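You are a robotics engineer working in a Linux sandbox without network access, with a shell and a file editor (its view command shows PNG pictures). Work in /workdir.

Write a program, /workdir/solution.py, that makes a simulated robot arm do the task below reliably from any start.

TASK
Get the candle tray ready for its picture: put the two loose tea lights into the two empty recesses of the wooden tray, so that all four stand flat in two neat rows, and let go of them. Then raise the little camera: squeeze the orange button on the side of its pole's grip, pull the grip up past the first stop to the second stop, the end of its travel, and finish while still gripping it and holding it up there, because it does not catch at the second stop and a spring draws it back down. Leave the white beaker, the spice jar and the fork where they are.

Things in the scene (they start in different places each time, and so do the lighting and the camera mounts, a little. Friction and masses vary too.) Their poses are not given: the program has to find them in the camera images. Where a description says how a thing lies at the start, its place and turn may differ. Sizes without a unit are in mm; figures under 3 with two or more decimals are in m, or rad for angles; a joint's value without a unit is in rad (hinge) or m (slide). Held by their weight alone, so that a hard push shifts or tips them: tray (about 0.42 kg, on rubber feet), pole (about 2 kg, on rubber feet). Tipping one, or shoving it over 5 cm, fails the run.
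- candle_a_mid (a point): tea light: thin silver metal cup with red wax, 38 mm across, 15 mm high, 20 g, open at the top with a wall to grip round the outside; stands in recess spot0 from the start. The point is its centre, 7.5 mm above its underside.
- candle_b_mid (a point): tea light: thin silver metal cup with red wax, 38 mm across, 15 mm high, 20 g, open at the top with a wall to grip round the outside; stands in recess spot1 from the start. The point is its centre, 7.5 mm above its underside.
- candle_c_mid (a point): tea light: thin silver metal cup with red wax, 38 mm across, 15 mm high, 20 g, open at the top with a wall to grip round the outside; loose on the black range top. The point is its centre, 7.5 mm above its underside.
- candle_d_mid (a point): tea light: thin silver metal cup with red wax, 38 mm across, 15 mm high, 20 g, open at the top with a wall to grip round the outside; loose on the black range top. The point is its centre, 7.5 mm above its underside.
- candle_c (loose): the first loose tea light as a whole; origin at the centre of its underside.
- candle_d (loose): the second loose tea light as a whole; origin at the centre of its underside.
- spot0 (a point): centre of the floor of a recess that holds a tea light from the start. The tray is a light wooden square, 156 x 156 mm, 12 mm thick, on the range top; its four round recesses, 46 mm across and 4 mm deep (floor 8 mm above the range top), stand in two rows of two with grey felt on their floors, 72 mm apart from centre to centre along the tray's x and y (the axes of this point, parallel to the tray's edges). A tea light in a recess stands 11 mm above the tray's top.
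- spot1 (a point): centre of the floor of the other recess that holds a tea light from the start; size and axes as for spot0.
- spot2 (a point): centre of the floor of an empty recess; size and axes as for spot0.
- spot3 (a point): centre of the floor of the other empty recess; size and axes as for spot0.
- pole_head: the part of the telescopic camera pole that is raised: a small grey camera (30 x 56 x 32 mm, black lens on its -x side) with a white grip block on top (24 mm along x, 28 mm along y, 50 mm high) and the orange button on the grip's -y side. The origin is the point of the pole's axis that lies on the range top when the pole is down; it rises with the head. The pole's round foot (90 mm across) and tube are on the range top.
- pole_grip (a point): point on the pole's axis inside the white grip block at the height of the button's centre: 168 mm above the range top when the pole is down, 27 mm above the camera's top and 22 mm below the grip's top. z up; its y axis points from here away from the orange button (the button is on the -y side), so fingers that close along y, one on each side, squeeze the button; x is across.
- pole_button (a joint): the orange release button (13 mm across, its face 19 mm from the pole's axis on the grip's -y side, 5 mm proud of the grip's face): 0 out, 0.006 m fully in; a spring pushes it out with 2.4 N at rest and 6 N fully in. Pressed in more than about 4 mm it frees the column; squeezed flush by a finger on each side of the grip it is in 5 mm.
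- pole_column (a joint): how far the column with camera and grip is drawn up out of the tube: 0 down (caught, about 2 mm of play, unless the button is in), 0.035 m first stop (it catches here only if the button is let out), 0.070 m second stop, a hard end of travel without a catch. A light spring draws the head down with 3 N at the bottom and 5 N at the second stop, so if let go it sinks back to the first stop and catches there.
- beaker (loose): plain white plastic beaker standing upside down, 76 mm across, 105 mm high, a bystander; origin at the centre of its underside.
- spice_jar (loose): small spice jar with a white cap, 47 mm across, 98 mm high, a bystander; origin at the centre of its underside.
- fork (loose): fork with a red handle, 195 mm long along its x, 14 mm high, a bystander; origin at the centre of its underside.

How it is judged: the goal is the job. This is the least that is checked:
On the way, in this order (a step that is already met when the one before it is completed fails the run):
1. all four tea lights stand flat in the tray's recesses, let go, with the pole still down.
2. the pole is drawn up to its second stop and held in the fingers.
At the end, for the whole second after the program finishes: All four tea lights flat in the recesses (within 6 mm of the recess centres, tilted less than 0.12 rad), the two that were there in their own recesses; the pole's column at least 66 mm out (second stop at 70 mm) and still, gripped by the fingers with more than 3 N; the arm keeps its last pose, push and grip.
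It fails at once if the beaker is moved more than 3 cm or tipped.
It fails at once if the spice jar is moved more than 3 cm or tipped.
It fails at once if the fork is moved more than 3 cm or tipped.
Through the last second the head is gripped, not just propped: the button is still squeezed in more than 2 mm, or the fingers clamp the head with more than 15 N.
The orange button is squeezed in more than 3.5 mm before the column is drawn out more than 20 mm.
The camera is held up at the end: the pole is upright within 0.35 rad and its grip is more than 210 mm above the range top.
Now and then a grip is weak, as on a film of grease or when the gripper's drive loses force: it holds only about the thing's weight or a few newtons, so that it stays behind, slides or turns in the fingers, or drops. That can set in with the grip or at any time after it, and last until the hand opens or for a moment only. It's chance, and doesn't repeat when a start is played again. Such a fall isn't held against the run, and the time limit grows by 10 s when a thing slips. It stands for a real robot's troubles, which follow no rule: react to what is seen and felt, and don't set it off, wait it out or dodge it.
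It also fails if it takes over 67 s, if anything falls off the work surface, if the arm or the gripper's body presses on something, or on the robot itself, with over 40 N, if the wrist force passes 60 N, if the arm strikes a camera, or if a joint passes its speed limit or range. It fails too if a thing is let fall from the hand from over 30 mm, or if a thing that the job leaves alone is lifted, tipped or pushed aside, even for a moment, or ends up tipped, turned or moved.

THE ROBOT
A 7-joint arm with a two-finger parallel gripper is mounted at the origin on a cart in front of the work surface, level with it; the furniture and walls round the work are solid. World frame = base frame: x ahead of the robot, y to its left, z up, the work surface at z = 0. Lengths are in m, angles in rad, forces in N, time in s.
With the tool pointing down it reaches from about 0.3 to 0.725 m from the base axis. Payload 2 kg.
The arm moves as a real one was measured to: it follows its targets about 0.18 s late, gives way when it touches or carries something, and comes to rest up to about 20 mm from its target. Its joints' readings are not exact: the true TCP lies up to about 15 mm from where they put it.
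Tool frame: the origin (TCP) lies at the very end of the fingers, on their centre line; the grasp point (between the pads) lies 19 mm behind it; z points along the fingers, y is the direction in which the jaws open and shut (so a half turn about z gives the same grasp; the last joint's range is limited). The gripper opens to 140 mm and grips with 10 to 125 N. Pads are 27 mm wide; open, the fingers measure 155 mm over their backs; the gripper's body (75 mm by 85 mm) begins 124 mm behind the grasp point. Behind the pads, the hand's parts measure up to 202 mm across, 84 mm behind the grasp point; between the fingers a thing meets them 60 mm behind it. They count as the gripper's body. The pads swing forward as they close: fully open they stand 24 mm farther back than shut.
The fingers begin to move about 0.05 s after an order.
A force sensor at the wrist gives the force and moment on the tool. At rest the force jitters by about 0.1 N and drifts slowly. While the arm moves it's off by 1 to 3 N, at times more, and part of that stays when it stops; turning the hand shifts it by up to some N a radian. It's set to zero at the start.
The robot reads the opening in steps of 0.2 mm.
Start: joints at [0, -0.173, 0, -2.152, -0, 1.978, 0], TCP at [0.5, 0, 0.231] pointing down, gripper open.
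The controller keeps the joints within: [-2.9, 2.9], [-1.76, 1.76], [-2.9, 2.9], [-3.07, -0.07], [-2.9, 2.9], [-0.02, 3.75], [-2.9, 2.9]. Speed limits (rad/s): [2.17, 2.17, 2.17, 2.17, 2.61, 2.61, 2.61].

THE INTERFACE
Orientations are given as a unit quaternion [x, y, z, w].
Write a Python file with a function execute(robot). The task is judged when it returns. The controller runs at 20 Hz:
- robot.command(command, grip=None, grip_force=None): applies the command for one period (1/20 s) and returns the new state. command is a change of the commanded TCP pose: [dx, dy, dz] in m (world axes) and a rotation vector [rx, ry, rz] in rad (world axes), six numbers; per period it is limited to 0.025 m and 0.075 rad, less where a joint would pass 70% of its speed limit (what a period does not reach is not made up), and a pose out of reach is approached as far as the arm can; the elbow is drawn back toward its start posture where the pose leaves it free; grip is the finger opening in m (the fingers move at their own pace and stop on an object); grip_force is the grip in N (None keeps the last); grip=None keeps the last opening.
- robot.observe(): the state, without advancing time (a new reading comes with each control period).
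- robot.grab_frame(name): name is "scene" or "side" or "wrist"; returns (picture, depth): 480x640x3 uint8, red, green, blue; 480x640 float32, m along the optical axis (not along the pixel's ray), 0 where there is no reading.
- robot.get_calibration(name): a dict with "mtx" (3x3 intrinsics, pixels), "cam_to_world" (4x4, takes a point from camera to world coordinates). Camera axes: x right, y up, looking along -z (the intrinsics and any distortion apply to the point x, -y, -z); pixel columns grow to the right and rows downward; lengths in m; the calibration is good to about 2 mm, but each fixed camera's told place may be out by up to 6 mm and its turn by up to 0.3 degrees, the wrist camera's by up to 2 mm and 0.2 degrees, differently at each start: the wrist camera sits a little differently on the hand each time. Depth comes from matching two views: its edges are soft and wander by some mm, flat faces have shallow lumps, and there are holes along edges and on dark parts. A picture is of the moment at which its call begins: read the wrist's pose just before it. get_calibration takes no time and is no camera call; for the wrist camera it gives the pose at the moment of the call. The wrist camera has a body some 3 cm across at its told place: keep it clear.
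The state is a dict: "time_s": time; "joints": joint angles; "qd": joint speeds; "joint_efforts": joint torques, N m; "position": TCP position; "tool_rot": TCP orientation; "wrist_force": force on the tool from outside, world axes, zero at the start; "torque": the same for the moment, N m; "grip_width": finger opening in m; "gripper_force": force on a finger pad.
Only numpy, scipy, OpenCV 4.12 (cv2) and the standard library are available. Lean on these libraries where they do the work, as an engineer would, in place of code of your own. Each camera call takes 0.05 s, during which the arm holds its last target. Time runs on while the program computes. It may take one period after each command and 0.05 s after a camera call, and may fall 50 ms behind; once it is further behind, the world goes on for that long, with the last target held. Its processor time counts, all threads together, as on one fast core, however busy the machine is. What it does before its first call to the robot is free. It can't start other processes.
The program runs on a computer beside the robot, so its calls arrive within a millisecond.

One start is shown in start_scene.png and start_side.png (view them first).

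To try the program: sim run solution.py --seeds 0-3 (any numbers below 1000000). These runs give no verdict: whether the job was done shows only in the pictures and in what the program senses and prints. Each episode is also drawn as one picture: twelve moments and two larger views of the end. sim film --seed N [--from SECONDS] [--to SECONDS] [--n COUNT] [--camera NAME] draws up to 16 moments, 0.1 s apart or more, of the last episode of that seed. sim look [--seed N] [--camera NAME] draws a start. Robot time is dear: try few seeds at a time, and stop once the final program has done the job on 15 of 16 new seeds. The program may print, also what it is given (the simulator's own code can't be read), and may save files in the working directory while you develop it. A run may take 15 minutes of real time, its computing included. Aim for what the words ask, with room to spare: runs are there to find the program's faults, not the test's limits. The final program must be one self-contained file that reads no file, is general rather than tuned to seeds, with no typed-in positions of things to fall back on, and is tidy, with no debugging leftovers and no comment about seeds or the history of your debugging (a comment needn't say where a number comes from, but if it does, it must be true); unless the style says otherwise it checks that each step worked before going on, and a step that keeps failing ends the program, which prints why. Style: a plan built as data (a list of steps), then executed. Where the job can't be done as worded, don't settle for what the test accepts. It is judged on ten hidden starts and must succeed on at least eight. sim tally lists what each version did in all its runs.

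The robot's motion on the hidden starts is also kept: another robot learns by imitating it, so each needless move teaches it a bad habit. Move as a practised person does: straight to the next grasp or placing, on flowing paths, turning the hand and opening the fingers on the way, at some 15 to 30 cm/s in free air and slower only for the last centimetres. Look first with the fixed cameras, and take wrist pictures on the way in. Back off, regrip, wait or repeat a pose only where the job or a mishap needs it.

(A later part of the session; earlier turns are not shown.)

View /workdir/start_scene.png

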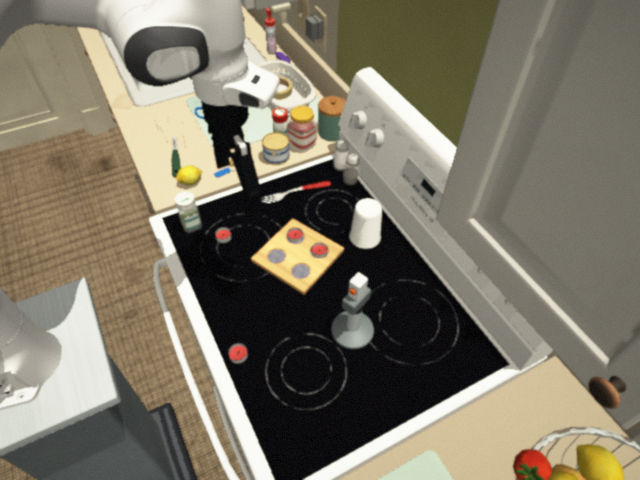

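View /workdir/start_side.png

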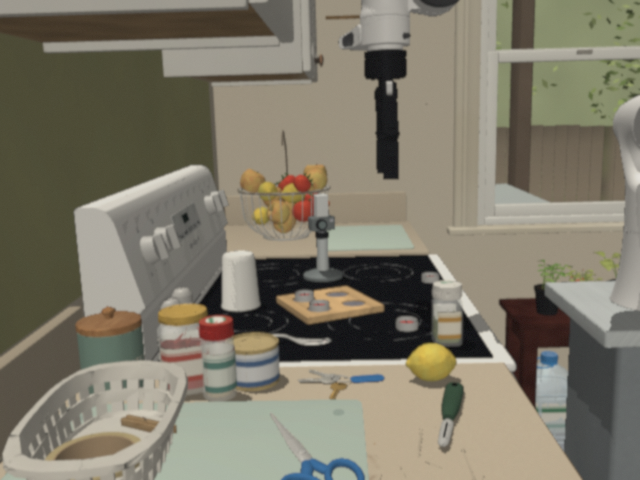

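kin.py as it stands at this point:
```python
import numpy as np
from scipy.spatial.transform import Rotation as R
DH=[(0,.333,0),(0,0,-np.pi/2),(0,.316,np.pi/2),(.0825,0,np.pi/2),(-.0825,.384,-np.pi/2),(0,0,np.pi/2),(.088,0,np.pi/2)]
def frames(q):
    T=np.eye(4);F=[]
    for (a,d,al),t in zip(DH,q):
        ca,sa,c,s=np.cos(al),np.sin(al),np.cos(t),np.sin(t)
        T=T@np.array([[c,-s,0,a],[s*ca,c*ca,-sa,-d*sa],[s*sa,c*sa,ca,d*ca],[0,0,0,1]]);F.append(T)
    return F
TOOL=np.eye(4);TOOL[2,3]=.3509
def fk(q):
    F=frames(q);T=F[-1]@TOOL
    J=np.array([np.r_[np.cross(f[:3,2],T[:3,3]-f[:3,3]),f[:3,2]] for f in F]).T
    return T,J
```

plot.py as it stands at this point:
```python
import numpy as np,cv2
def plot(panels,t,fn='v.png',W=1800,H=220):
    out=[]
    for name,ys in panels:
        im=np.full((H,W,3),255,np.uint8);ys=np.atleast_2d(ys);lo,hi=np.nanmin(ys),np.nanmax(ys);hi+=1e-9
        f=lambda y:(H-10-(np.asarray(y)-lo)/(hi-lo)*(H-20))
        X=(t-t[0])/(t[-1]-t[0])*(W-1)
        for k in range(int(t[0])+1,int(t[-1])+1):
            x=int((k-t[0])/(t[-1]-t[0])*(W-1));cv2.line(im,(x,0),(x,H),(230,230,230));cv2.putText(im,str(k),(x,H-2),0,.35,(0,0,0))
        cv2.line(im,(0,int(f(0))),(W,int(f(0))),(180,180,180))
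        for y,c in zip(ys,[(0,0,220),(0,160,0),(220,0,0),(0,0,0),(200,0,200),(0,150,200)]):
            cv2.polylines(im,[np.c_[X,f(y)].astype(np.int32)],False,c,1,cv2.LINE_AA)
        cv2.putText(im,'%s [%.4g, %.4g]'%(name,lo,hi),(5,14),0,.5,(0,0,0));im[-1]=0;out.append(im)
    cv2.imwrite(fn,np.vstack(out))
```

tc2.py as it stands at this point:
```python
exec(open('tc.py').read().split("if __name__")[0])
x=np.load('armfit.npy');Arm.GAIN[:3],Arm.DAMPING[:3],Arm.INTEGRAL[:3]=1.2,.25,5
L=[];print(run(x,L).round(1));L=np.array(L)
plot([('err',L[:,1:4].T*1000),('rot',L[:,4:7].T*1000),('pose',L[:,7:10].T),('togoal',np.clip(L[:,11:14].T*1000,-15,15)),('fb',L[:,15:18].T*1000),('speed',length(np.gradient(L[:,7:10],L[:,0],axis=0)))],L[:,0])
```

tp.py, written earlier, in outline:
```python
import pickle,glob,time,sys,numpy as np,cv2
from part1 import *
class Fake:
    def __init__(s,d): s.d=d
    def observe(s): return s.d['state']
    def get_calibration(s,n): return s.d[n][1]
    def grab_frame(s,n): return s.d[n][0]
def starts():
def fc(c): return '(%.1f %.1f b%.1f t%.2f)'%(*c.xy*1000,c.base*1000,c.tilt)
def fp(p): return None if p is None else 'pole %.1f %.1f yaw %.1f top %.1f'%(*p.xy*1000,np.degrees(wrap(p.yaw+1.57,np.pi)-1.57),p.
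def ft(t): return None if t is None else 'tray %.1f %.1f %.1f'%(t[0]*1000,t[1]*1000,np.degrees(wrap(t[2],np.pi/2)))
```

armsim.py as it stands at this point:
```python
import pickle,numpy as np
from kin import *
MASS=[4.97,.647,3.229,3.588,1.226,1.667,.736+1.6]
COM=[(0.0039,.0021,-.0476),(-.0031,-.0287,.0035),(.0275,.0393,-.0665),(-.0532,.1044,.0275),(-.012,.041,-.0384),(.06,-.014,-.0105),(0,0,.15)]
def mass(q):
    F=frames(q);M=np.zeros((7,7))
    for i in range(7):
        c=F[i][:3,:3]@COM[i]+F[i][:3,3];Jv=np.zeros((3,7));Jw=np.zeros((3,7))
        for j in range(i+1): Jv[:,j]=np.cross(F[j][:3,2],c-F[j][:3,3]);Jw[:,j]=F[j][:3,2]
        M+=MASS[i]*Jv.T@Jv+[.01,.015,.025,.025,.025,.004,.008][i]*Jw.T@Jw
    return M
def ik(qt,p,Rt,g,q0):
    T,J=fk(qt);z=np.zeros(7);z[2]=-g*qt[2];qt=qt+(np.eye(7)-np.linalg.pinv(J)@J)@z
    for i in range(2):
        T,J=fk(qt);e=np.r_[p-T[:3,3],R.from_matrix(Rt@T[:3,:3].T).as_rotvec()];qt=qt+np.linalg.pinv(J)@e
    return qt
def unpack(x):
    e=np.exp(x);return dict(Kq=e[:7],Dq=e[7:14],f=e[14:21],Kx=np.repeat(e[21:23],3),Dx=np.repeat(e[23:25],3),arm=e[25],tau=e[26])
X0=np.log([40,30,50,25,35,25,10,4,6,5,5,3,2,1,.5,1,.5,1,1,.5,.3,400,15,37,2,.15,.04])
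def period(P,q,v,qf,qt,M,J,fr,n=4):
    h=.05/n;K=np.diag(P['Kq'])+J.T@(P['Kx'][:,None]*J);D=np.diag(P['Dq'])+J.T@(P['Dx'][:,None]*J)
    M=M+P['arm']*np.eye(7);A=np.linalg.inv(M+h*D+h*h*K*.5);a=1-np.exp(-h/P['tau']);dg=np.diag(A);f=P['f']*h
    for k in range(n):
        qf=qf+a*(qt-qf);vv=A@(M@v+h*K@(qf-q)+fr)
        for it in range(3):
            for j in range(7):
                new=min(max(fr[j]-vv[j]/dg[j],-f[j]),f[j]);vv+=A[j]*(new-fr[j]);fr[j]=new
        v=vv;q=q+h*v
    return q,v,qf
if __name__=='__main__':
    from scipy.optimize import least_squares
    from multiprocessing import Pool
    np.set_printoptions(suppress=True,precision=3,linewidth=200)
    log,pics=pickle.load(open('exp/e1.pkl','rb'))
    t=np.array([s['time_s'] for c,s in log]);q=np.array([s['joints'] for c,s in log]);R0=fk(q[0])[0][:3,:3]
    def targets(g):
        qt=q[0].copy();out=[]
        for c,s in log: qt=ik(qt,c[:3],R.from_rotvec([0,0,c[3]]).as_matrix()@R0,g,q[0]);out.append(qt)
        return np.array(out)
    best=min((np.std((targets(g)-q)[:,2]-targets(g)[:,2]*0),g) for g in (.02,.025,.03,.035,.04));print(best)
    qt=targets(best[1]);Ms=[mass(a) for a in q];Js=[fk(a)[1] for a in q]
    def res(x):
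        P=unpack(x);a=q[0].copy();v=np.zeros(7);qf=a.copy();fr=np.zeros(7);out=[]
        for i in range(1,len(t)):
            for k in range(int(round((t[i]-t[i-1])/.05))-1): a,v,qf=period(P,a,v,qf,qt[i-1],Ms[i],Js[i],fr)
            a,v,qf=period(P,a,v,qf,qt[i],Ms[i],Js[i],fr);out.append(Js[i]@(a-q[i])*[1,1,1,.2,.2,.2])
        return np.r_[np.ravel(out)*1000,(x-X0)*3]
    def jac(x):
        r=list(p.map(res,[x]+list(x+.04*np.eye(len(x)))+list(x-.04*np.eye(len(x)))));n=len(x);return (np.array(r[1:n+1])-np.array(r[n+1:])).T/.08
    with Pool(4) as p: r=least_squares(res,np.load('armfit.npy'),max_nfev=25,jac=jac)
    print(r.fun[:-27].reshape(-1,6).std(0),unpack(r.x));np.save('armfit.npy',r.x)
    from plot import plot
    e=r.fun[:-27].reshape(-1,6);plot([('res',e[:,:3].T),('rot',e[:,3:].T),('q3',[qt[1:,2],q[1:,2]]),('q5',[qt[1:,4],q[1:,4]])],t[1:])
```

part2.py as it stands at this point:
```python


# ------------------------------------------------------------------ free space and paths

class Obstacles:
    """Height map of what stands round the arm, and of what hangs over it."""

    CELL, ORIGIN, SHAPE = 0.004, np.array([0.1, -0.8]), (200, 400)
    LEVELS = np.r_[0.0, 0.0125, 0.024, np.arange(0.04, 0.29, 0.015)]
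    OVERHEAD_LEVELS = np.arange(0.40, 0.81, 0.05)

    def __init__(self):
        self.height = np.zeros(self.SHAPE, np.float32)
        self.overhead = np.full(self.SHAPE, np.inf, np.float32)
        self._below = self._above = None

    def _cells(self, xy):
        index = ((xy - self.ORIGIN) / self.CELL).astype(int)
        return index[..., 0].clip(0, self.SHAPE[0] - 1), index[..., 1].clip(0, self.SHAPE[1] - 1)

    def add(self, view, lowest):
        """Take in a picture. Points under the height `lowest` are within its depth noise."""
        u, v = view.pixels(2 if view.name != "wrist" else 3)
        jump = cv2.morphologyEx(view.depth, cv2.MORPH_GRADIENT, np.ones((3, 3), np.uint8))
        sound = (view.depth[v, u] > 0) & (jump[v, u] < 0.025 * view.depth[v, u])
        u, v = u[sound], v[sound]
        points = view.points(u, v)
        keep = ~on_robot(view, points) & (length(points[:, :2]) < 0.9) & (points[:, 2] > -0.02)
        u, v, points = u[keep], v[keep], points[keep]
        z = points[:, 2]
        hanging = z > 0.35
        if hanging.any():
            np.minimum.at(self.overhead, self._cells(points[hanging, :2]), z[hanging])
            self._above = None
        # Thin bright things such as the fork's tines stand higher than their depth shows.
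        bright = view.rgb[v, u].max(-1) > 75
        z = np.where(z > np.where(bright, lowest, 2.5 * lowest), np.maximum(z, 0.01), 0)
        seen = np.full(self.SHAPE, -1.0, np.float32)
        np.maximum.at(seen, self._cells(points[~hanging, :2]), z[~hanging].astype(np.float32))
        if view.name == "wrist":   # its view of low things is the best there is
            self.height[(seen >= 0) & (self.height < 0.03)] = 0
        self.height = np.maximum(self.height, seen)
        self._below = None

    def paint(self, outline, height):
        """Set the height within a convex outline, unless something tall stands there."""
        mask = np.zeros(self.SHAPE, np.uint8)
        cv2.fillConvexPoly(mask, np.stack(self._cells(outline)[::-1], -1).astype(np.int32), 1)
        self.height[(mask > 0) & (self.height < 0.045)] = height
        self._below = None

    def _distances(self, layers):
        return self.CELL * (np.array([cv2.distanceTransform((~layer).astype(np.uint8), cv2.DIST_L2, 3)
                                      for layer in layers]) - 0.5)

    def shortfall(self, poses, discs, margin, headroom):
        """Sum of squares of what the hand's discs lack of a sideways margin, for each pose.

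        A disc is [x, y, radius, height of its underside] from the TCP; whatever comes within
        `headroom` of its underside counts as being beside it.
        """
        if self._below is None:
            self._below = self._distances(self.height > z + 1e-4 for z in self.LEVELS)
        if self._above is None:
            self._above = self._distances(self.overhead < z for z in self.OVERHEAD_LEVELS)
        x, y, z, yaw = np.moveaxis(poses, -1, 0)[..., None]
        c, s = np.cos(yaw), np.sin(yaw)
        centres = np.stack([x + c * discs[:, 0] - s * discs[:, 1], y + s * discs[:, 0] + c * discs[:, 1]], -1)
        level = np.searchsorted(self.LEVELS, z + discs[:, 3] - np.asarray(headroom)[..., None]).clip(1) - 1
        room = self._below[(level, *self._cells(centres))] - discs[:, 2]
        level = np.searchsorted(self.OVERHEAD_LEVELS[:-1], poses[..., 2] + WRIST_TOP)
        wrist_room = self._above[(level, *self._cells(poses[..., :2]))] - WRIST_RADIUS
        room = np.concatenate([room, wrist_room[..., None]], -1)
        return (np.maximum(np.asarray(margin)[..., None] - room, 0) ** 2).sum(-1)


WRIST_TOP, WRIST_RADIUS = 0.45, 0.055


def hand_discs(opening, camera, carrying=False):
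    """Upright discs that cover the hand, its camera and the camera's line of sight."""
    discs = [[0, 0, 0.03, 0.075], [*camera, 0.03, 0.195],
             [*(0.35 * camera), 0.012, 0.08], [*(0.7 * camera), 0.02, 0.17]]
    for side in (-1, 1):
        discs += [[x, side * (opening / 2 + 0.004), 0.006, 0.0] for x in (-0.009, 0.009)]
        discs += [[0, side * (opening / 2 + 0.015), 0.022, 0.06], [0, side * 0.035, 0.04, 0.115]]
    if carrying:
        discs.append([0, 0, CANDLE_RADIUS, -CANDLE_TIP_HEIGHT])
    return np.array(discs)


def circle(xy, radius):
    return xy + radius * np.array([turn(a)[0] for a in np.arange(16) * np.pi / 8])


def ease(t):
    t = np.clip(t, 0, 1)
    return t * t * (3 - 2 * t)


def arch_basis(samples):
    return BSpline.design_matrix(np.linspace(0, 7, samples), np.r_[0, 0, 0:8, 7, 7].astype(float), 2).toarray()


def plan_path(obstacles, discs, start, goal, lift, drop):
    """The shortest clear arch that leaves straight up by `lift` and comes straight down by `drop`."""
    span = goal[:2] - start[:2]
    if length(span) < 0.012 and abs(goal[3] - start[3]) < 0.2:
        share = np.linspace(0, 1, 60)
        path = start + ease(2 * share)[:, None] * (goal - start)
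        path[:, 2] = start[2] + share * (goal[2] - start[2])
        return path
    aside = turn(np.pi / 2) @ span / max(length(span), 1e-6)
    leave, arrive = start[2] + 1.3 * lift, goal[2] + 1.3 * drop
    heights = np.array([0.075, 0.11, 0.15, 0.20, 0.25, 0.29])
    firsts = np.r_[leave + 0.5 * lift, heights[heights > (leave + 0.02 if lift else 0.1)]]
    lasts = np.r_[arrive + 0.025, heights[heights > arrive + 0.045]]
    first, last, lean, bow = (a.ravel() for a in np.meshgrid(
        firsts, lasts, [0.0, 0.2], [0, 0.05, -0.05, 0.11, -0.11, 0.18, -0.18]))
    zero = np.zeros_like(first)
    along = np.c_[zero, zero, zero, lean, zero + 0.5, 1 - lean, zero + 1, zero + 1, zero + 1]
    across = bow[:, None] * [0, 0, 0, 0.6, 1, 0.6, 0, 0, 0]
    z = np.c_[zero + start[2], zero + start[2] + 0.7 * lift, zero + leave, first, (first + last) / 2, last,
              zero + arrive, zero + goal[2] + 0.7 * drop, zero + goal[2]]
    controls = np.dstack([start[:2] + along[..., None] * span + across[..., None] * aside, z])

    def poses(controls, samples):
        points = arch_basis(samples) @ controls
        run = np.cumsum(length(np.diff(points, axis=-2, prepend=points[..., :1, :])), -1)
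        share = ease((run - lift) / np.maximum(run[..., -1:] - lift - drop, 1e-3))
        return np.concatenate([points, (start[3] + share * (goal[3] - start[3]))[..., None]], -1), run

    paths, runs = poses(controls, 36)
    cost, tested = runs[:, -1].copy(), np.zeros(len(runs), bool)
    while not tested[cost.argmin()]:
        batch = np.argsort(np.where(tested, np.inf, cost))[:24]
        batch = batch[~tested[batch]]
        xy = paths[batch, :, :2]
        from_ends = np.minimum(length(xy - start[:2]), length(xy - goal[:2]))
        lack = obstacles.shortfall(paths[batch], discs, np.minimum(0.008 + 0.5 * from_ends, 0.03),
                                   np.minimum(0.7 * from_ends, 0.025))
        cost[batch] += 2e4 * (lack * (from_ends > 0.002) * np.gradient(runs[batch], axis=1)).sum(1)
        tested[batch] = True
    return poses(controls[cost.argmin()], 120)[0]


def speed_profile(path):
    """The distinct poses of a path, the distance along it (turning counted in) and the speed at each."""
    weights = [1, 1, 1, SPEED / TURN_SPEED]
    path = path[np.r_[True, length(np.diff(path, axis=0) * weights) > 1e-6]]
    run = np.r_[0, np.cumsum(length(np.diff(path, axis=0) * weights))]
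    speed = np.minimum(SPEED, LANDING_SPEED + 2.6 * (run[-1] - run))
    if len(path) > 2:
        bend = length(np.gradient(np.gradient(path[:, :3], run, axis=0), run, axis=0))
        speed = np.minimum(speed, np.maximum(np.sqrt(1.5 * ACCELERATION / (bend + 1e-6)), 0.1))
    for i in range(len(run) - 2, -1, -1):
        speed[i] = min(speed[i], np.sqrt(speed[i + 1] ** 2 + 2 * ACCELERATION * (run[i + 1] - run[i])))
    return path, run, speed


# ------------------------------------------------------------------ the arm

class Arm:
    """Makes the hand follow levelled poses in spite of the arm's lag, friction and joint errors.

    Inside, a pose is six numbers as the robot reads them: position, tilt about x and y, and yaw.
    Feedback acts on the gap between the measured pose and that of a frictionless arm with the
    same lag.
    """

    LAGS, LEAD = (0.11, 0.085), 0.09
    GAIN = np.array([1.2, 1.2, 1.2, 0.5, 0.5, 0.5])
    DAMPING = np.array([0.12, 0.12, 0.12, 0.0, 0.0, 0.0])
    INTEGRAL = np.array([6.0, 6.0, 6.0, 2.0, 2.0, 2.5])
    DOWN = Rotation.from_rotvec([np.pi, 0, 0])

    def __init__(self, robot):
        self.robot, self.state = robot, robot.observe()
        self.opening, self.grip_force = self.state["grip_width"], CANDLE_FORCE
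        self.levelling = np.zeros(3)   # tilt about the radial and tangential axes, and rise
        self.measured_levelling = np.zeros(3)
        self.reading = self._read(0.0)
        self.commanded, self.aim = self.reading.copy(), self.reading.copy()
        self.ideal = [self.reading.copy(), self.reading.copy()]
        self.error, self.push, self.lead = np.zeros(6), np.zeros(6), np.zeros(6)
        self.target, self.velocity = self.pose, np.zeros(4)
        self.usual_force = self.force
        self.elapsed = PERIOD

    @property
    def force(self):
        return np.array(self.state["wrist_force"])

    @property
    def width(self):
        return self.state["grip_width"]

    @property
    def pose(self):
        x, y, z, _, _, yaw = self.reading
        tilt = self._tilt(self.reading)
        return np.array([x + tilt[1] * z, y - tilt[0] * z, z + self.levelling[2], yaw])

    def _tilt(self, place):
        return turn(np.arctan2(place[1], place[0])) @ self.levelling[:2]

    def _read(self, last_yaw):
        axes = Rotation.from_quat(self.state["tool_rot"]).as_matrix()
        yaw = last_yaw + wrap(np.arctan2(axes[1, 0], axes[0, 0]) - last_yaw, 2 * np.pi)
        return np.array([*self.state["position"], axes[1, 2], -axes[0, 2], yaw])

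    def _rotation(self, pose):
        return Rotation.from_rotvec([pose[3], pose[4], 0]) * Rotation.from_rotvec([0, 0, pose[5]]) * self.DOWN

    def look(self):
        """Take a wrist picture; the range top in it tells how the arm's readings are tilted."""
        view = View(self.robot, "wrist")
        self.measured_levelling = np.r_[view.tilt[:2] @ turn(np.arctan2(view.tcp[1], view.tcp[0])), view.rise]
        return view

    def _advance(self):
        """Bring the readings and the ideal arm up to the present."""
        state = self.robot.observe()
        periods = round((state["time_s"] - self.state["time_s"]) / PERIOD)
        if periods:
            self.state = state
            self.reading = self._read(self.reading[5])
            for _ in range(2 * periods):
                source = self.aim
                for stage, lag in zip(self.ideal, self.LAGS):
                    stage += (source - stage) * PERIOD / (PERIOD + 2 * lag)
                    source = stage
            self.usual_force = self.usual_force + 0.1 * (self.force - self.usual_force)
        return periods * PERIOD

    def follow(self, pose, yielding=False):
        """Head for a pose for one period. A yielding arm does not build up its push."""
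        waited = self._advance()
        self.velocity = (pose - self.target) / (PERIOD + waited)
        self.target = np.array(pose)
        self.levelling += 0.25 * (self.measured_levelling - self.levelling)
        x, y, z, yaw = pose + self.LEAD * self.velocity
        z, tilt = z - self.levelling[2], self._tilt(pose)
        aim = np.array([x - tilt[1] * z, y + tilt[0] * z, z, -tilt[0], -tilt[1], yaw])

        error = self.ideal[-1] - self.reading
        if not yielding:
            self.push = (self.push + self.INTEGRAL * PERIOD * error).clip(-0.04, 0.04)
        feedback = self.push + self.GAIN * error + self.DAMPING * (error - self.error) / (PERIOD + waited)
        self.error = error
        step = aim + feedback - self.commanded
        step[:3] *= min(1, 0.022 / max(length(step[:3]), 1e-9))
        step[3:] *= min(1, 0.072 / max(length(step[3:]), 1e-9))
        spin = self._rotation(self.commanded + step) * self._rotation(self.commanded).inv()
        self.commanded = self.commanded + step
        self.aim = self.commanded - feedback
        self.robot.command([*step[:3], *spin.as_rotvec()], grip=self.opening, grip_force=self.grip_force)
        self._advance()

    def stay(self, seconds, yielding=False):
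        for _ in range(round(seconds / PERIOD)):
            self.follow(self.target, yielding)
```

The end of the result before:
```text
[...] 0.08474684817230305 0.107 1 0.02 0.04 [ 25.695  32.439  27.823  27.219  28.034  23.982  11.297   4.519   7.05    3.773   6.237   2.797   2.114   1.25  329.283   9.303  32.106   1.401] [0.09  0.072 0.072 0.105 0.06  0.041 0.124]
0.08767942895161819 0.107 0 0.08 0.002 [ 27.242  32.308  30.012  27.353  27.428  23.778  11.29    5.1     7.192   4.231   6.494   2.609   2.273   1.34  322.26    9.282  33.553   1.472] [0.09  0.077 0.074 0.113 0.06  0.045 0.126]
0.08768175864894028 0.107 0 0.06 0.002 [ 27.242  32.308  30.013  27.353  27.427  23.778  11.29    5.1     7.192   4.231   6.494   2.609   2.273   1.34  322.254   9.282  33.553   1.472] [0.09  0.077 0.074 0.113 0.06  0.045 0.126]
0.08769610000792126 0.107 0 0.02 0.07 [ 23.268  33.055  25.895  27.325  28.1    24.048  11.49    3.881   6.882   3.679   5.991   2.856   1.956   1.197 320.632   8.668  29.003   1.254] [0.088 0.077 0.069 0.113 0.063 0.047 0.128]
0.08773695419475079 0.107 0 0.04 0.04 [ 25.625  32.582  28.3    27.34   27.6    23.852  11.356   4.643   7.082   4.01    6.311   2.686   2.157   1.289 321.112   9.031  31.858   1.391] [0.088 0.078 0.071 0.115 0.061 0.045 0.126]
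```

```bash
cd /workdir; cat > armsim.py <<'E'
import pickle,numpy as np
from kin import *
MASS=[4.97,.647,3.229,3.588,1.226,1.667,.736+1.3]
COM=[(0.0039,.0021,-.0476),(-.0031,-.0287,.0035),(.0275,.0393,-.0665),(-.0532,.1044,.0275),(-.012,.041,-.0384),(.06,-.014,-.0105),(0,0,.14)]
def mass(q):
    F=frames(q);M=np.zeros((7,7))
    for i in range(7):
        c=F[i][:3,:3]@COM[i]+F[i][:3,3];Jv=np.zeros((3,7));Jw=np.zeros((3,7))
        for j in range(i+1): Jv[:,j]=np.cross(F[j][:3,2],c-F[j][:3,3]);Jw[:,j]=F[j][:3,2]
        M+=MASS[i]*Jv.T@Jv+[.01,.015,.025,.025,.025,.004,.008][i]*Jw.T@Jw
    return M
def flange(q):
    F=frames(q);p=F[-1][:3,3]+.107*F[-1][:3,2];return np.array([np.r_[np.cross(f[:3,2],p-f[:3,3]),f[:3,2]] for f in F]).T
def ik(qt,p,Rt,g,q0=None):
    T,J=fk(qt);z=np.zeros(7);z[2]=-g*qt[2];qt=qt+(np.eye(7)-np.linalg.pinv(J)@J)@z
    for i in range(2):
        T,J=fk(qt);e=np.r_[p-T[:3,3],R.from_matrix(Rt@T[:3,:3].T).as_rotvec()];qt=qt+np.linalg.pinv(J)@e
    return qt
def unpack(x):
    e=np.exp(x);return dict(Kq=e[:7],Dq=e[7:14],f=e[14:21],Kx=np.repeat(e[21:23],3),Dx=np.repeat(e[23:25],3),arm=np.r_[[e[25]]*4,[e[26]]*3],delay=e[27],ms=e[28],bias=x[29:36])
X0=np.r_[np.log([40,30,50,25,35,25,10,4,6,5,5,3,2,1,.75,1,.7,.9,.8,1,.42,400,15,37,2,.15,.08,.06,1]),np.zeros(7)]
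def period(P,q,v,hist,M,J,fr,n=4):
    h=.05/n;K=np.diag(P['Kq'])+J.T@(P['Kx'][:,None]*J);D=np.diag(P['Dq'])+J.T@(P['Dx'][:,None]*J)
    M=M*P['ms']+np.diag(P['arm']);A=np.linalg.inv(M+h*D+h*h*K*.5);dg=np.diag(A);f=P['f']*h
    for k in range(n):
        u=len(hist)-2+((k+.5)*h-P['delay'])/.05;i=int(u);qf=hist[i]+(u-i)*(hist[i+1]-hist[i])
        vv=A@(M@v+h*(K@(qf-q)+P['bias'])+fr)
        for it in range(3):
            for j in range(7):
                new=min(max(fr[j]-vv[j]/dg[j],-f[j]),f[j]);vv+=A[j]*(new-fr[j]);fr[j]=new
        q=q+h*(v+vv)/2;v=vv
    return q,v
if __name__=='__main__':
    from scipy.optimize import least_squares
    from multiprocessing import Pool
    np.set_printoptions(suppress=True,precision=3,linewidth=200)
    log,pics=pickle.load(open('exp/e1.pkl','rb'))
    t=np.array([s['time_s'] for c,s in log]);q=np.array([s['joints'] for c,s in log]);R0=fk(q[0])[0][:3,:3]
    q0=np.array([0,-.173,0,-2.152,0,1.978,0]);qt=q[0].copy();out=[]
    for c,s in log: qt=ik(qt,c[:3],R.from_rotvec([0,0,c[3]]).as_matrix()@R0,.03);out.append(qt)
    qt=np.array(out);Ms=[mass(a) for a in q];Js=[fk(a)[1] for a in q];Jf=[flange(a) for a in q]
    def res(x):
        P=unpack(x);a=q[0].copy();v=np.zeros(7);H=[a]*6;fr=np.zeros(7);out=[]
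        for i in range(1,len(t)):
            for k in range(int(round((t[i]-t[i-1])/.05))-1): H=H[1:]+[qt[i-1]];a,v=period(P,a,v,H,Ms[i],Jf[i],fr)
            H=H[1:]+[qt[i]];a,v=period(P,a,v,H,Ms[i],Jf[i],fr);out.append(Js[i]@(a-q[i])*[1,1,1,.2,.2,.05])
        return np.r_[np.ravel(out)*1000,(x-X0)*np.r_[[20]*14,[2]*7,[20]*4,[2]*11]]
    print(res(X0).std())
    def jac(x):
        r=list(p.map(res,list(x+.03*np.eye(len(x)))+list(x-.03*np.eye(len(x)))));n=len(x);return (np.array(r[:n])-np.array(r[n:])).T/.06
    with Pool(4) as p: r=least_squares(res,X0,max_nfev=20,jac=jac)
    e=r.fun[:-36].reshape(-1,6);print(e.std(0),unpack(r.x));np.save('armfit.npy',r.x)
E
OMP_NUM_THREADS=1 timeout 1500 python3 armsim.py
```

```text
1.6899065797828485
[0.697 0.417 0.393 0.253 0.414 0.284] {'Kq': array([38.901, 27.414, 52.103, 25.437, 35.004, 21.138,  9.829]), 'Dq': array([4.27 , 6.408, 4.966, 5.17 , 2.999, 1.952, 0.988]), 'f': array([0.611, 1.024, 0.759, 0.976, 0.932, 0.69 , 0.512]), 'Kx': array([379.427, 379.427, 379.427,  16.276,  16.276,  16.276]), 'Dx': array([37.036, 37.036, 37.036,  2.164,  2.164,  2.164]), 'arm': array([0.206, 0.206, 0.206, 0.206, 0.043, 0.043, 0.043]), 'delay': np.float64(0.06530352693796995), 'ms': np.float64(0.8577217005028912), 'bias': array([ 0.129,  1.021, -0.528, -0.604,  0.11 , -0.019,  0.01 ])}
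```

```bash
cd /workdir; python3 - <<'E'
s=open('part2.py').read()
a=s.index("class Arm:")
s=s[:a]+'''LINKS = ((0, 0.333, 0), (0, 0, -1), (0, 0.316, 1), (0.0825, 0, 1),   # a, d and twist in quarter turns
         (-0.0825, 0.384, -1), (0, 0, 1), (0.088, 0, 1))
TO_FLANGE, TO_TCP = 0.107, 0.351
JOINT_STIFFNESS = np.array([40, 30, 50, 25, 35, 25, 10])
FLANGE_STIFFNESS = np.array([400, 400, 400, 15, 15, 15])
JOINT_FRICTION = np.array([0.6, 1.0, 0.75, 0.95, 0.9, 0.75, 0.48])   # N m


def jacobians(joints):
    """The arm's Jacobians at the flange and at the TCP."""
    rot, origin, axes, origins = np.eye(3), np.zeros(3), [], []
    for (a, d, twist), angle in zip(LINKS, joints):
        origin = origin + a * rot[:, 0]
        rot = rot.copy()
        rot[:, 1:] = rot[:, 1:] @ turn(twist * np.pi / 2)
        rot[:, :2] = rot[:, :2] @ turn(angle)
        origin = origin + d * rot[:, 2]
        axes.append(rot[:, 2])
        origins.append(origin)
    return [np.hstack([np.cross(axes, origin + reach * rot[:, 2] - np.array(origins)), axes]).T
            for reach in (TO_FLANGE, TO_TCP)]


class Arm:
    """Makes the hand follow levelled poses in spite of the arm's lag, friction and joint errors.

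    Inside, a pose is six numbers as the robot reads them: position, tilt about x and y, and yaw.
    The arm acts like a damped spring drawn toward its command, so the command runs ahead of the
    wanted motion by what damping, inertia and friction take; light feedback does the rest.
    """

    SMOOTHING, DELAY, DRAG, INERTIA = 0.05, 0.065, 0.12, 0.006   # s, s, s, s^2
    GAIN = np.array([0.5, 0.5, 0.5, 0.2, 0.2, 0.2])
    DAMPING = np.array([0.06, 0.06, 0.06, 0.0, 0.0, 0.0])
    INTEGRAL = np.array([3.0, 3.0, 3.0, 1.0, 1.0, 1.5])
    CATCH_UP, CREEP = 2.0, 0.02   # 1/s; joint speed at which most of the friction is made up
    DOWN = Rotation.from_rotvec([np.pi, 0, 0])

    def __init__(self, robot):
        self.robot, self.state = robot, robot.observe()
        self.opening, self.grip_force = self.state["grip_width"], CANDLE_FORCE
        self.levelling = np.zeros(3)   # tilt about the radial and tangential axes, and rise
        self.measured_levelling = np.zeros(3)
        self.reading = self._read(0.0)
        self.commanded = self.reading.copy()
        self.smoothed = [self.reading.copy(), self.reading.copy()]
        self.history = [(self.state["time_s"] - PERIOD, self.reading.copy())]
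        self.error, self.push, self.friction = np.zeros(6), np.zeros(6), np.zeros(7)
        self.target = self.pose
        self.usual_force = self.force

    @property
    def force(self):
        return np.array(self.state["wrist_force"])

    @property
    def width(self):
        return self.state["grip_width"]

    @property
    def pose(self):
        x, y, z, _, _, yaw = self.reading
        tilt = self._tilt(self.reading)
        return np.array([x + tilt[1] * z, y - tilt[0] * z, z + self.levelling[2], yaw])

    def _tilt(self, place):
        return turn(np.arctan2(place[1], place[0])) @ self.levelling[:2]

    def _read(self, last_yaw):
        axes = Rotation.from_quat(self.state["tool_rot"]).as_matrix()
        yaw = last_yaw + wrap(np.arctan2(axes[1, 0], axes[0, 0]) - last_yaw, 2 * np.pi)
        return np.array([*self.state["position"], axes[1, 2], -axes[0, 2], yaw])

    def _rotation(self, pose):
        return Rotation.from_rotvec([pose[3], pose[4], 0]) * Rotation.from_rotvec([0, 0, pose[5]]) * self.DOWN

    def _take(self, state):
        self.state = state
        self.reading = self._read(self.reading[5])

    def look(self):
        """Take a wrist picture; the range top in it tells how the arm's readings are tilted."""
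        view = View(self.robot, "wrist")
        self.measured_levelling = np.r_[view.tilt[:2] @ turn(np.arctan2(view.tcp[1], view.tcp[0])), view.rise]
        return view

    def interval(self):
        """Time since the last command was given."""
        return float(np.clip(self.robot.observe()["time_s"] - self.history[-1][0], PERIOD, 3 * PERIOD))

    def _friction_offset(self, twist):
        """How far the command must run ahead for the joints to move the hand with this twist."""
        flange, tcp = jacobians(self.state["joints"])
        speeds = self.state["qd"] + np.linalg.pinv(tcp) @ (twist - tcp @ self.state["qd"])
        self.friction += 0.7 * (JOINT_FRICTION * np.tanh(speeds / self.CREEP) - self.friction)
        stiffness = np.diag(JOINT_STIFFNESS) + flange.T * FLANGE_STIFFNESS @ flange
        return tcp @ np.linalg.solve(stiffness, self.friction)

    def follow(self, pose, yielding=False, look_next=False):
        """Head for a pose for one period. A yielding arm does not fight what holds it off."""
        dt = self.interval()
        self._take(self.robot.observe())
        now = self.state["time_s"]
        self.target = np.array(pose)
        self.levelling += 0.25 * (self.measured_levelling - self.levelling)
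        z, tilt = pose[2] - self.levelling[2], self._tilt(pose)
        aim = np.array([pose[0] - tilt[1] * z, pose[1] + tilt[0] * z, z, -tilt[0], -tilt[1], pose[3]])

        first, wanted = self.smoothed
        before = (first - wanted) / self.SMOOTHING
        first += (aim - first) * dt / (dt + self.SMOOTHING)
        wanted += (first - wanted) * dt / (dt + self.SMOOTHING)
        velocity = (first - wanted) / self.SMOOTHING
        acceleration = (velocity - before) / dt
        self.history = self.history[-4:] + [(now, wanted.copy())]
        times, poses = zip(*self.history)
        error = np.array([np.interp(now - self.DELAY - PERIOD, times, p) for p in np.transpose(poses)]) - self.reading

        # A picture holds the command for a second period, so aim at the middle of the two.
        command = wanted + (self.DRAG + look_next * PERIOD / 2) * velocity + self.INERTIA * acceleration
        if yielding:
            command += self._friction_offset(velocity) + self.push
        else:
            self.push = (self.push + self.INTEGRAL * PERIOD * error).clip(-0.04, 0.04)
            command += self._friction_offset(velocity + 0.05 * acceleration + self.CATCH_UP * error) + self.push
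            command += self.GAIN * error + self.DAMPING * (error - self.error) / dt
        self.error = error
        step = command - self.commanded
        step[:3] *= min(1, 0.023 / max(length(step[:3]), 1e-9))
        step[3:] *= min(1, 0.073 / max(length(step[3:]), 1e-9))
        spin = self._rotation(self.commanded + step) * self._rotation(self.commanded).inv()
        self.commanded = self.commanded + step
        self.usual_force = self.usual_force + 0.1 * (self.force - self.usual_force)
        self._take(self.robot.command([*step[:3], *spin.as_rotvec()], grip=self.opening, grip_force=self.grip_force))

    def stay(self, seconds, yielding=False):
        for _ in range(round(seconds / PERIOD)):
            self.follow(self.target, yielding)
'''
open('part2.py','w').write(s)
E
cat > tc.py <<'E'
import numpy as np,sys
exec(open('part1.py').read()+open('part2.py').read())
import armsim,kin
from plot import plot
class Sim:
    def __init__(s,x):
        s.P=armsim.unpack(x);s.q=np.array([0,-.173,0,-2.152,0,1.978,0]);s.qt=s.q.copy();s.H=[s.qt]*6;s.v=np.zeros(7);s.fr=np.zeros(7);s.t=0;T=kin.fk(s.q)[0];s.p=T[:3,3].copy();s.R=T[:3,:3];s.log=[];s.obs()
    def tick(s):
        s.H=s.H[1:]+[s.qt];s.q,s.v=armsim.period(s.P,s.q,s.v,s.H,armsim.mass(s.q),armsim.flange(s.q),s.fr);s.t+=.05;s.obs();s.log.append(np.r_[s.t,s.o['position'],s.p])
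    def obs(s):
        T=kin.fk(s.q)[0];s.o=dict(time_s=s.t,position=T[:3,3],tool_rot=Rotation.from_matrix(T[:3,:3]).as_quat(),grip_width=.05,wrist_force=np.zeros(3),joints=s.q,qd=s.v+np.random.randn(7)*.0008)
    def observe(s): return s.o
    def command(s,c,**k):
        s.p=s.p+c[:3];s.R=Rotation.from_rotvec(c[3:]).as_matrix()@s.R;s.qt=armsim.ik(s.qt,s.p,s.R,.03,None);s.tick();return s.o
goals=[(.57,.17,.005,0),(.54,-.04,.013,0),(.42,-.33,.005,-.6),(.53,-.11,.013,-.6),(.67,.1,.005,.4),(.47,.03,.013,.4),(.6,-.25,.152,-1.1)]
def run(x,log=None):
    np.random.seed(0)
    r=Sim(x);a=Arm(r);a.measured_levelling=np.array([-.026,-.003,-.002]);ob=Obstacles();out=[]
    for k,g in enumerate(goals):
        g=np.array(g);st=a.target;path,run,sp=speed_profile(plan_path(ob,hand_discs(.055,np.array([-.08,.02])),a.target,g,.02 if k else 0,.03))
        s=v=0;looks=list(LOOK_DISTANCES);e=[];n=0;up=[0]
        while n<10:
            dt=a.interval()
            v=min(v+ACCELERATION*dt,np.interp(s,run,sp));s=min(s+v*dt,run[-1]);n+=s==run[-1]
            due=bool(looks and length(a.pose[:3]-g[:3])<looks[0])
            a.follow(np.array([np.interp(s,run,c) for c in path.T]),look_next=due)
            if log is not None: log.append(np.r_[r.t,a.error,a.pose,a.pose-g])
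            if due: looks.pop(0);r.tick()
            if a.pose[2]-g[2]<.007 and run[-1]-s<.03: e.append((length(a.pose[:2]-g[:2]),abs(a.pose[2]-g[2])*(n>4),abs(a.pose[3]-g[3])))
            if k and s<.1 and a.pose[2]-st[2]<.012: up.append(length(a.pose[:2]-st[:2]))
        out.append((*np.max(e or [[.02]*3],0),max(up)))
    L=np.array(r.log);jerk=np.sqrt((np.diff(L[:,1:4],3,axis=0)**2).sum(1).mean())/.05**3;cj=np.sqrt((np.diff(L[:,4:7],3,axis=0)**2).sum(1).mean())/.05**3
    return np.array(out)*1000,jerk,cj,L
def setp(p):
    Arm.SMOOTHING,Arm.DELAY,Arm.DRAG,Arm.INERTIA,Arm.GAIN[:3],Arm.DAMPING[:3],Arm.INTEGRAL[:3],Arm.CATCH_UP,Arm.CREEP,Arm.GAIN[3:5],Arm.INTEGRAL[3:5]=p
x=np.load('armfit.npy');xa=x.copy();xa[14:21]+=[.2,-.2,.2,.2,-.2,.2,.1];xa[27]+=.15;xb=x.copy();xb[14:21]-=[.2,-.1,.2,.2,.2,.1,.2];xb[28]+=.15
def cost(lp):
    setp(np.exp(lp));c=0
    for y in (x,xa,xb):
        o,j,cj,_=run(y);c+=np.sqrt((o[:,0]**2).mean())+.4*o[:,1].mean()+.15*o[:,3].mean()+.15*j+.01*cj
    return c/3
if __name__=='__main__':
    np.set_printoptions(suppress=True,precision=3,linewidth=200)
    from multiprocessing import Pool
    m=np.log([.05,.065,.12,.006,.5,.06,3,2,.02,.2,1]);sd=np.array([.2,.3,.15,.4,.5,.5,.4,.6,.6,.6,.6]);print(cost(m));rng=np.random.default_rng(0)
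    with Pool(4) as P:
        for it in range(12):
            X=m+sd*rng.standard_normal((32,len(m)));c=np.array(P.map(cost,X));E=X[c.argsort()[:8]];sd=.6*sd+.4*np.sqrt(((E-m)**2).mean(0));m=E.mean(0);print(c.min().round(2),np.median(c).round(2),np.exp(m),flush=True)
    setp(np.exp(m));print(*run(x)[:3])
E
time OMP_NUM_THREADS=1 python3 tc.py
```

```text
6.856812243953275
4.39 9.13 [0.049 0.074 0.112 0.006 0.378 0.064 2.545 1.922 0.021 0.127 0.79 ]
4.58 7.03 [0.058 0.072 0.11  0.006 0.505 0.072 1.651 2.116 0.019 0.079 0.689]
4.57 5.97 [0.06  0.072 0.096 0.005 0.483 0.075 1.295 2.341 0.019 0.111 0.553]
4.28 5.63 [0.061 0.071 0.098 0.006 0.499 0.068 0.776 2.665 0.018 0.09  0.65 ]
3.68 4.73 [0.063 0.079 0.092 0.005 0.519 0.078 0.423 3.7   0.019 0.123 0.656]
3.61 4.67 [0.069 0.074 0.098 0.006 0.486 0.08  0.29  4.103 0.02  0.085 0.753]
3.65 4.2 [0.067 0.075 0.098 0.007 0.508 0.074 0.246 3.641 0.017 0.065 0.69 ]
3.56 3.98 [0.062 0.075 0.097 0.008 0.507 0.078 0.201 4.582 0.016 0.041 0.668]
3.57 3.95 [0.063 0.078 0.1   0.009 0.46  0.083 0.194 4.05  0.014 0.062 0.653]
3.6 3.81 [0.064 0.077 0.099 0.009 0.464 0.077 0.187 4.421 0.012 0.083 0.643]
3.55 3.77 [0.064 0.077 0.101 0.008 0.492 0.079 0.199 4.191 0.01  0.048 0.644]
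3.52 3.72 [0.062 0.085 0.103 0.009 0.461 0.078 0.186 4.204 0.01  0.026 0.736]
[[1.774 1.166 1.519 0.   ]
 [0.752 0.744 1.431 1.264]
 [1.732 0.765 1.364 0.748]
 [1.178 0.652 0.444 1.823]
 [1.26  0.181 2.481 0.738]
 [0.867 0.865 3.936 0.792]
 [0.85  0.877 1.535 1.342]] 4.500815867780507 79.92307173561565

real	6m59.879s
user	25m32.115s
sys	0m12.096s
```

```bash
cd /workdir; python3 - <<'E'
s=open('part2.py').read()
s=s.replace("0.05, 0.065, 0.12, 0.006 ","0.06, 0.08, 0.10, 0.008 ").replace("[0.5, 0.5, 0.5, 0.2, 0.2, 0.2]","[0.5, 0.5, 0.5, 0.0, 0.0, 0.2]").replace("[0.06, 0.06, 0.06,","[0.075, 0.075, 0.075,").replace("[3.0, 3.0, 3.0, 1.0, 1.0, 1.5]","[1.5, 1.5, 1.5, 0.7, 0.7, 1.5]").replace("2.0, 0.02 ","4.0, 0.014 ")
s=s.replace('''            self.push = (self.push + self.INTEGRAL * PERIOD * error).clip(-0.04, 0.04)
''','''            calm = 1 / (1 + (length(velocity[:3]) / 0.06) ** 2)
            self.push = (self.push + calm * self.INTEGRAL * PERIOD * error).clip(-0.04, 0.04)
''')
s=s.replace('''    def _friction_offset(self, twist):
        """How far the command must run ahead for the joints to move the hand with this twist."""
        flange, tcp = jacobians(self.state["joints"])
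''','''    def _friction_offset(self, twist, flange, tcp):
        """How far the command must run ahead for the joints to move the hand with this twist."""
''')
s=s.replace('''        if yielding:
            command += self._friction_offset(velocity) + self.push
''','''        flange, tcp = jacobians(self.state["joints"])
        if yielding:
            command += self._friction_offset(velocity, flange, tcp) + self.push
''').replace("self.CATCH_UP * error) + self.push\n            command += self.GAIN","self.CATCH_UP * error, flange, tcp)\n            command += self.push + self.GAIN")
s=s.replace('''        step[:3] *= min(1, 0.023 / max(length(step[:3]), 1e-9))
        step[3:] *= min(1, 0.073 / max(length(step[3:]), 1e-9))
''','''        step[3:] /= max(1, length(step[3:]) / 0.073)
        step /= max(1, length(step[:3]) / 0.024, abs(np.linalg.pinv(tcp) @ step).max() / 0.068)
''')
open('part2.py','w').write(s)
E
cat > tc2.py <<'E'
exec(open('tc.py').read().split("if __name__")[0])
np.set_printoptions(suppress=True,precision=2,linewidth=200)
for I in (.3,3,1.5):
  Arm.INTEGRAL[:3]=I
  for y in (xa,xb,x):
    L=[];o,j,cj,F=run(y,L);print(I,o.mean(0),o.max(0),round(j,1),round(cj))
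L=np.array(L);f=lambda c:np.interp(L[:,0],F[:,0],c)
plot([('err',L[:,1:4].T*1000),('rot',L[:,4:7].T*1000),('togoal',np.clip(L[:,11:14].T*1000,-15,15)),('cmd step',[f(c) for c in np.gradient(F[:,4:7],axis=0).T]),('speed',f(length(np.gradient(F[:,1:4],F[:,0],axis=0))))],L[:,0])
E
OMP_NUM_THREADS=1 python3 tc2.py
```

View /workdir/v.png

```text
0.3 [1.71 1.17 2.58 1.34] [2.78 1.72 5.39 2.16] 4.8 77
0.3 [1.33 0.82 1.88 1.27] [2.1  1.36 3.36 3.  ] 4.7 79
0.3 [1.24 0.81 1.45 1.12] [2.21 1.43 2.97 1.72] 4.7 78
3 [1.67 1.12 2.77 1.63] [2.22 1.92 5.44 2.44] 4.8 77
3 [1.41 1.02 1.86 0.95] [2.18 1.66 2.62 2.26] 4.8 79
3 [1.4  0.94 1.55 0.94] [1.94 1.4  3.38 1.37] 4.8 79
1.5 [1.7  1.04 2.59 1.58] [2.67 1.78 5.4  2.38] 4.9 77
1.5 [1.36 0.85 1.81 1.04] [2.08 1.47 2.74 2.21] 4.7 78
1.5 [1.32 0.85 1.51 0.94] [1.97 1.24 3.25 1.52] 4.8 79
```

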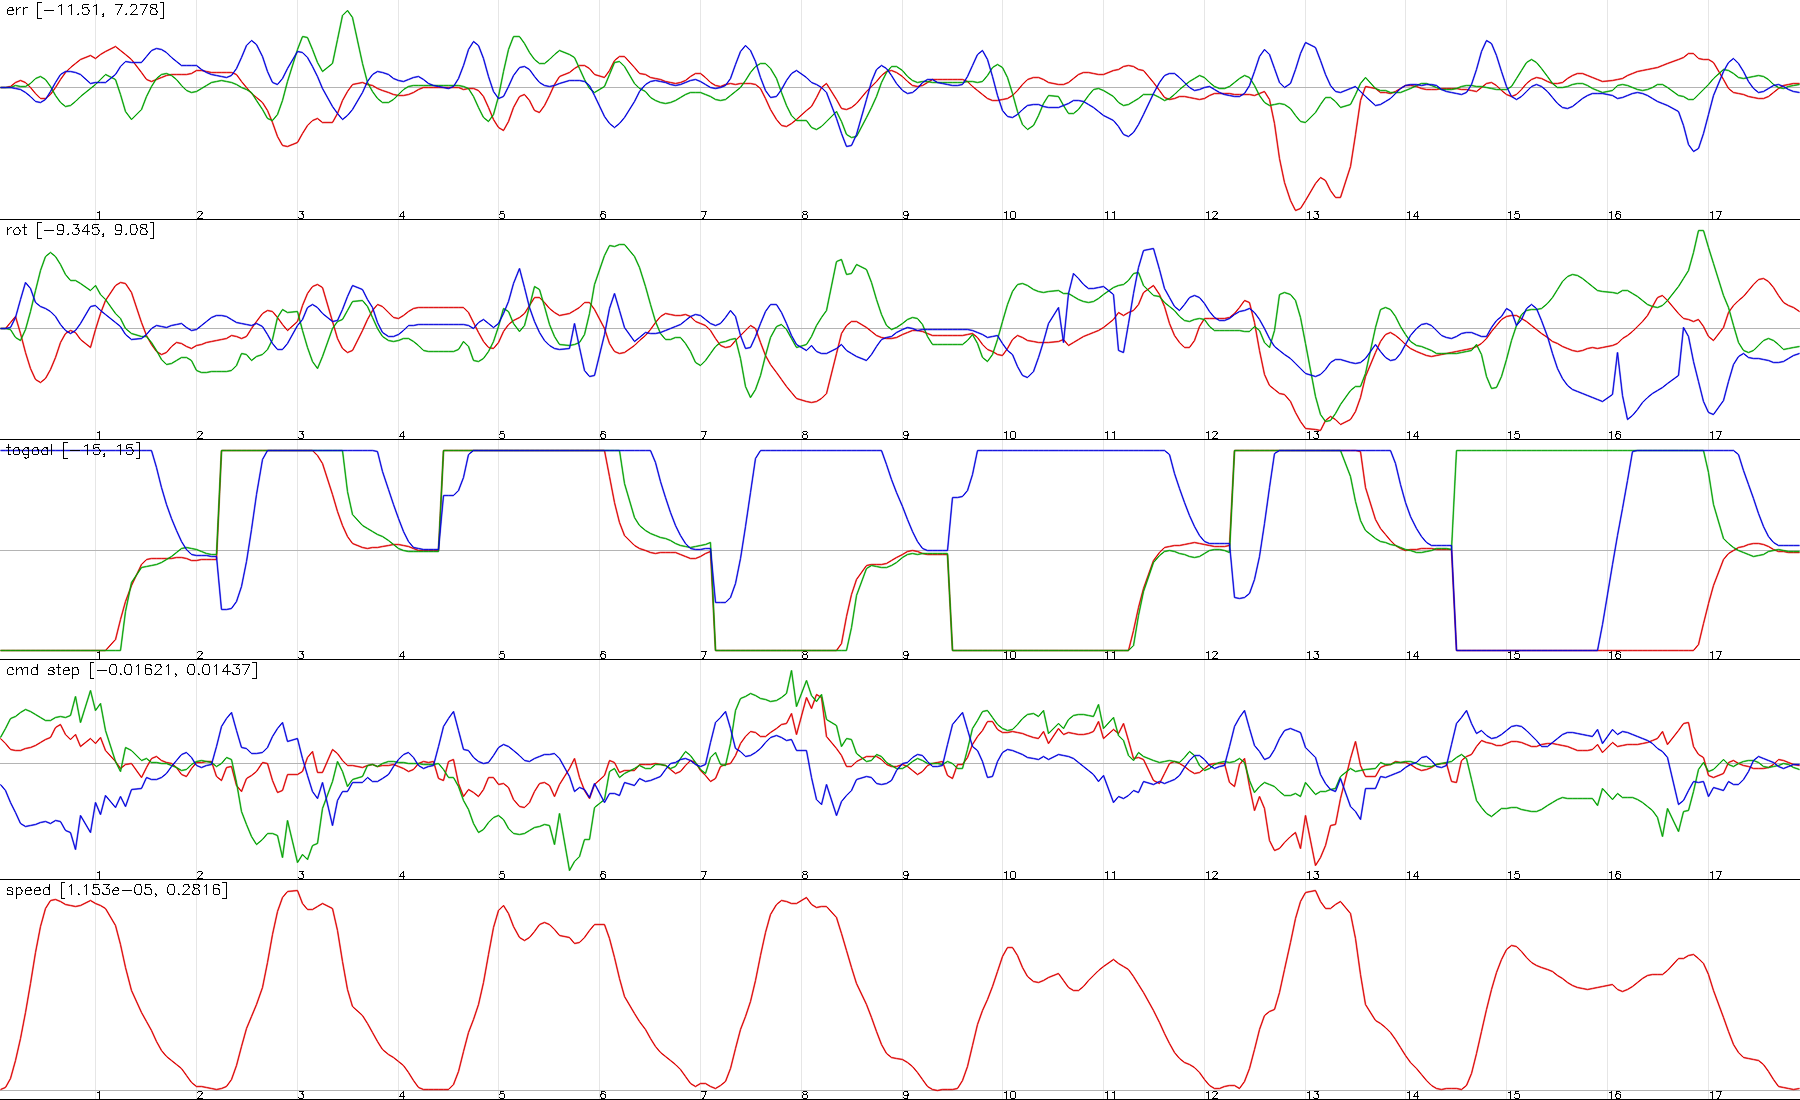

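```bash
cd /workdir; python3 - <<'E'
from tp import *
for i,r in enumerate(starts()):
  for n in ('scene','wrist'):
    v=View(r,n);o=[]
    for a,b in blobs(v.red(),25):
        P=v.points(a,b);c=np.nanmedian(P,0)
        if not(.35<c[0]<.87 and -.45<c[1]<.25 and c[2]<.04): continue
        s=sorted(cv2.minAreaRect(v.on_plane(a,b,c[2]).astype('f'))[1]);px=v.rgb[b,a].astype(float)
        o.append('%dx%d:%.2f'%(s[0]*1e3,s[1]*1e3,np.median(px[:,1]/px[:,0])))
    print(i,n,*o)
E
```

```text
0 scene 24x76:0.39 27x35:0.45 31x31:0.44 30x33:0.43
0 wrist 32x32:0.49 31x33:0.49 31x34:0.49 31x33:0.49
1 scene 28x86:0.32 27x30:0.42 28x34:0.42 30x33:0.41 34x35:0.40
1 wrist 33x34:0.51 33x35:0.50 20x33:0.47 34x34:0.48
2 scene 26x80:0.32 30x37:0.44 28x29:0.43 30x31:0.42 35x36:0.41
2 wrist 33x34:0.48 32x34:0.49 32x34:0.48
3 scene 24x87:0.30 33x34:0.40 32x35:0.39 30x35:0.39
3 wrist 34x34:0.47 28x32:0.47 31x32:0.47 17x77:0.40
4 scene 21x43:0.30 27x31:0.39 27x33:0.38 31x34:0.39 35x36:0.39
4 wrist 33x35:0.47 33x35:0.47 33x34:0.47 32x34:0.47
5 scene 23x74:0.35 30x37:0.41 31x35:0.41 33x34:0.41 34x40:0.39
5 wrist 33x33:0.47 32x33:0.48 33x33:0.48
6 scene 24x78:0.36 29x39:0.41 29x34:0.42 30x33:0.41 33x38:0.39
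6 wrist 34x34:0.48 33x34:0.48 32x34:0.48
7 scene 25x77:0.36 32x32:0.42 27x33:0.42 34x38:0.42
7 wrist 1x18:0.47 30x33:0.47 31x34:0.47 30x34:0.47
8 scene 30x37:0.43 25x87:0.32 29x33:0.40 29x39:0.41 27x32:0.41
8 wrist 35x35:0.46 32x35:0.46 32x35:0.46 32x34:0.46 17x79:0.39
9 scene 26x85:0.30 29x31:0.40 28x38:0.40 30x33:0.39
9 wrist 34x35:0.47 33x33:0.49 30x34:0.51 29x34:0.51
10 scene 25x81:0.38 25x33:0.49 28x34:0.42 32x32:0.43 31x34:0.44
10 wrist 30x35:0.47 33x34:0.47 33x34:0.47 32x34:0.47 12x38:0.42
11 scene 27x79:0.32 30x32:0.42 26x36:0.42 28x31:0.42 24x31:0.42
11 wrist 34x34:0.47 33x34:0.47 32x34:0.47 31x35:0.47
12 scene 26x78:0.33 29x31:0.44 27x33:0.47 30x35:0.42 35x36:0.38
12 wrist 34x35:0.48 2x20:0.47 32x34:0.48 33x34:0.48
13 scene 29x33:0.42 30x34:0.43 26x86:0.32 31x33:0.41 29x32:0.41
13 wrist 33x33:0.49 22x31:0.49 32x34:0.50 30x35:0.50 17x76:0.41
```

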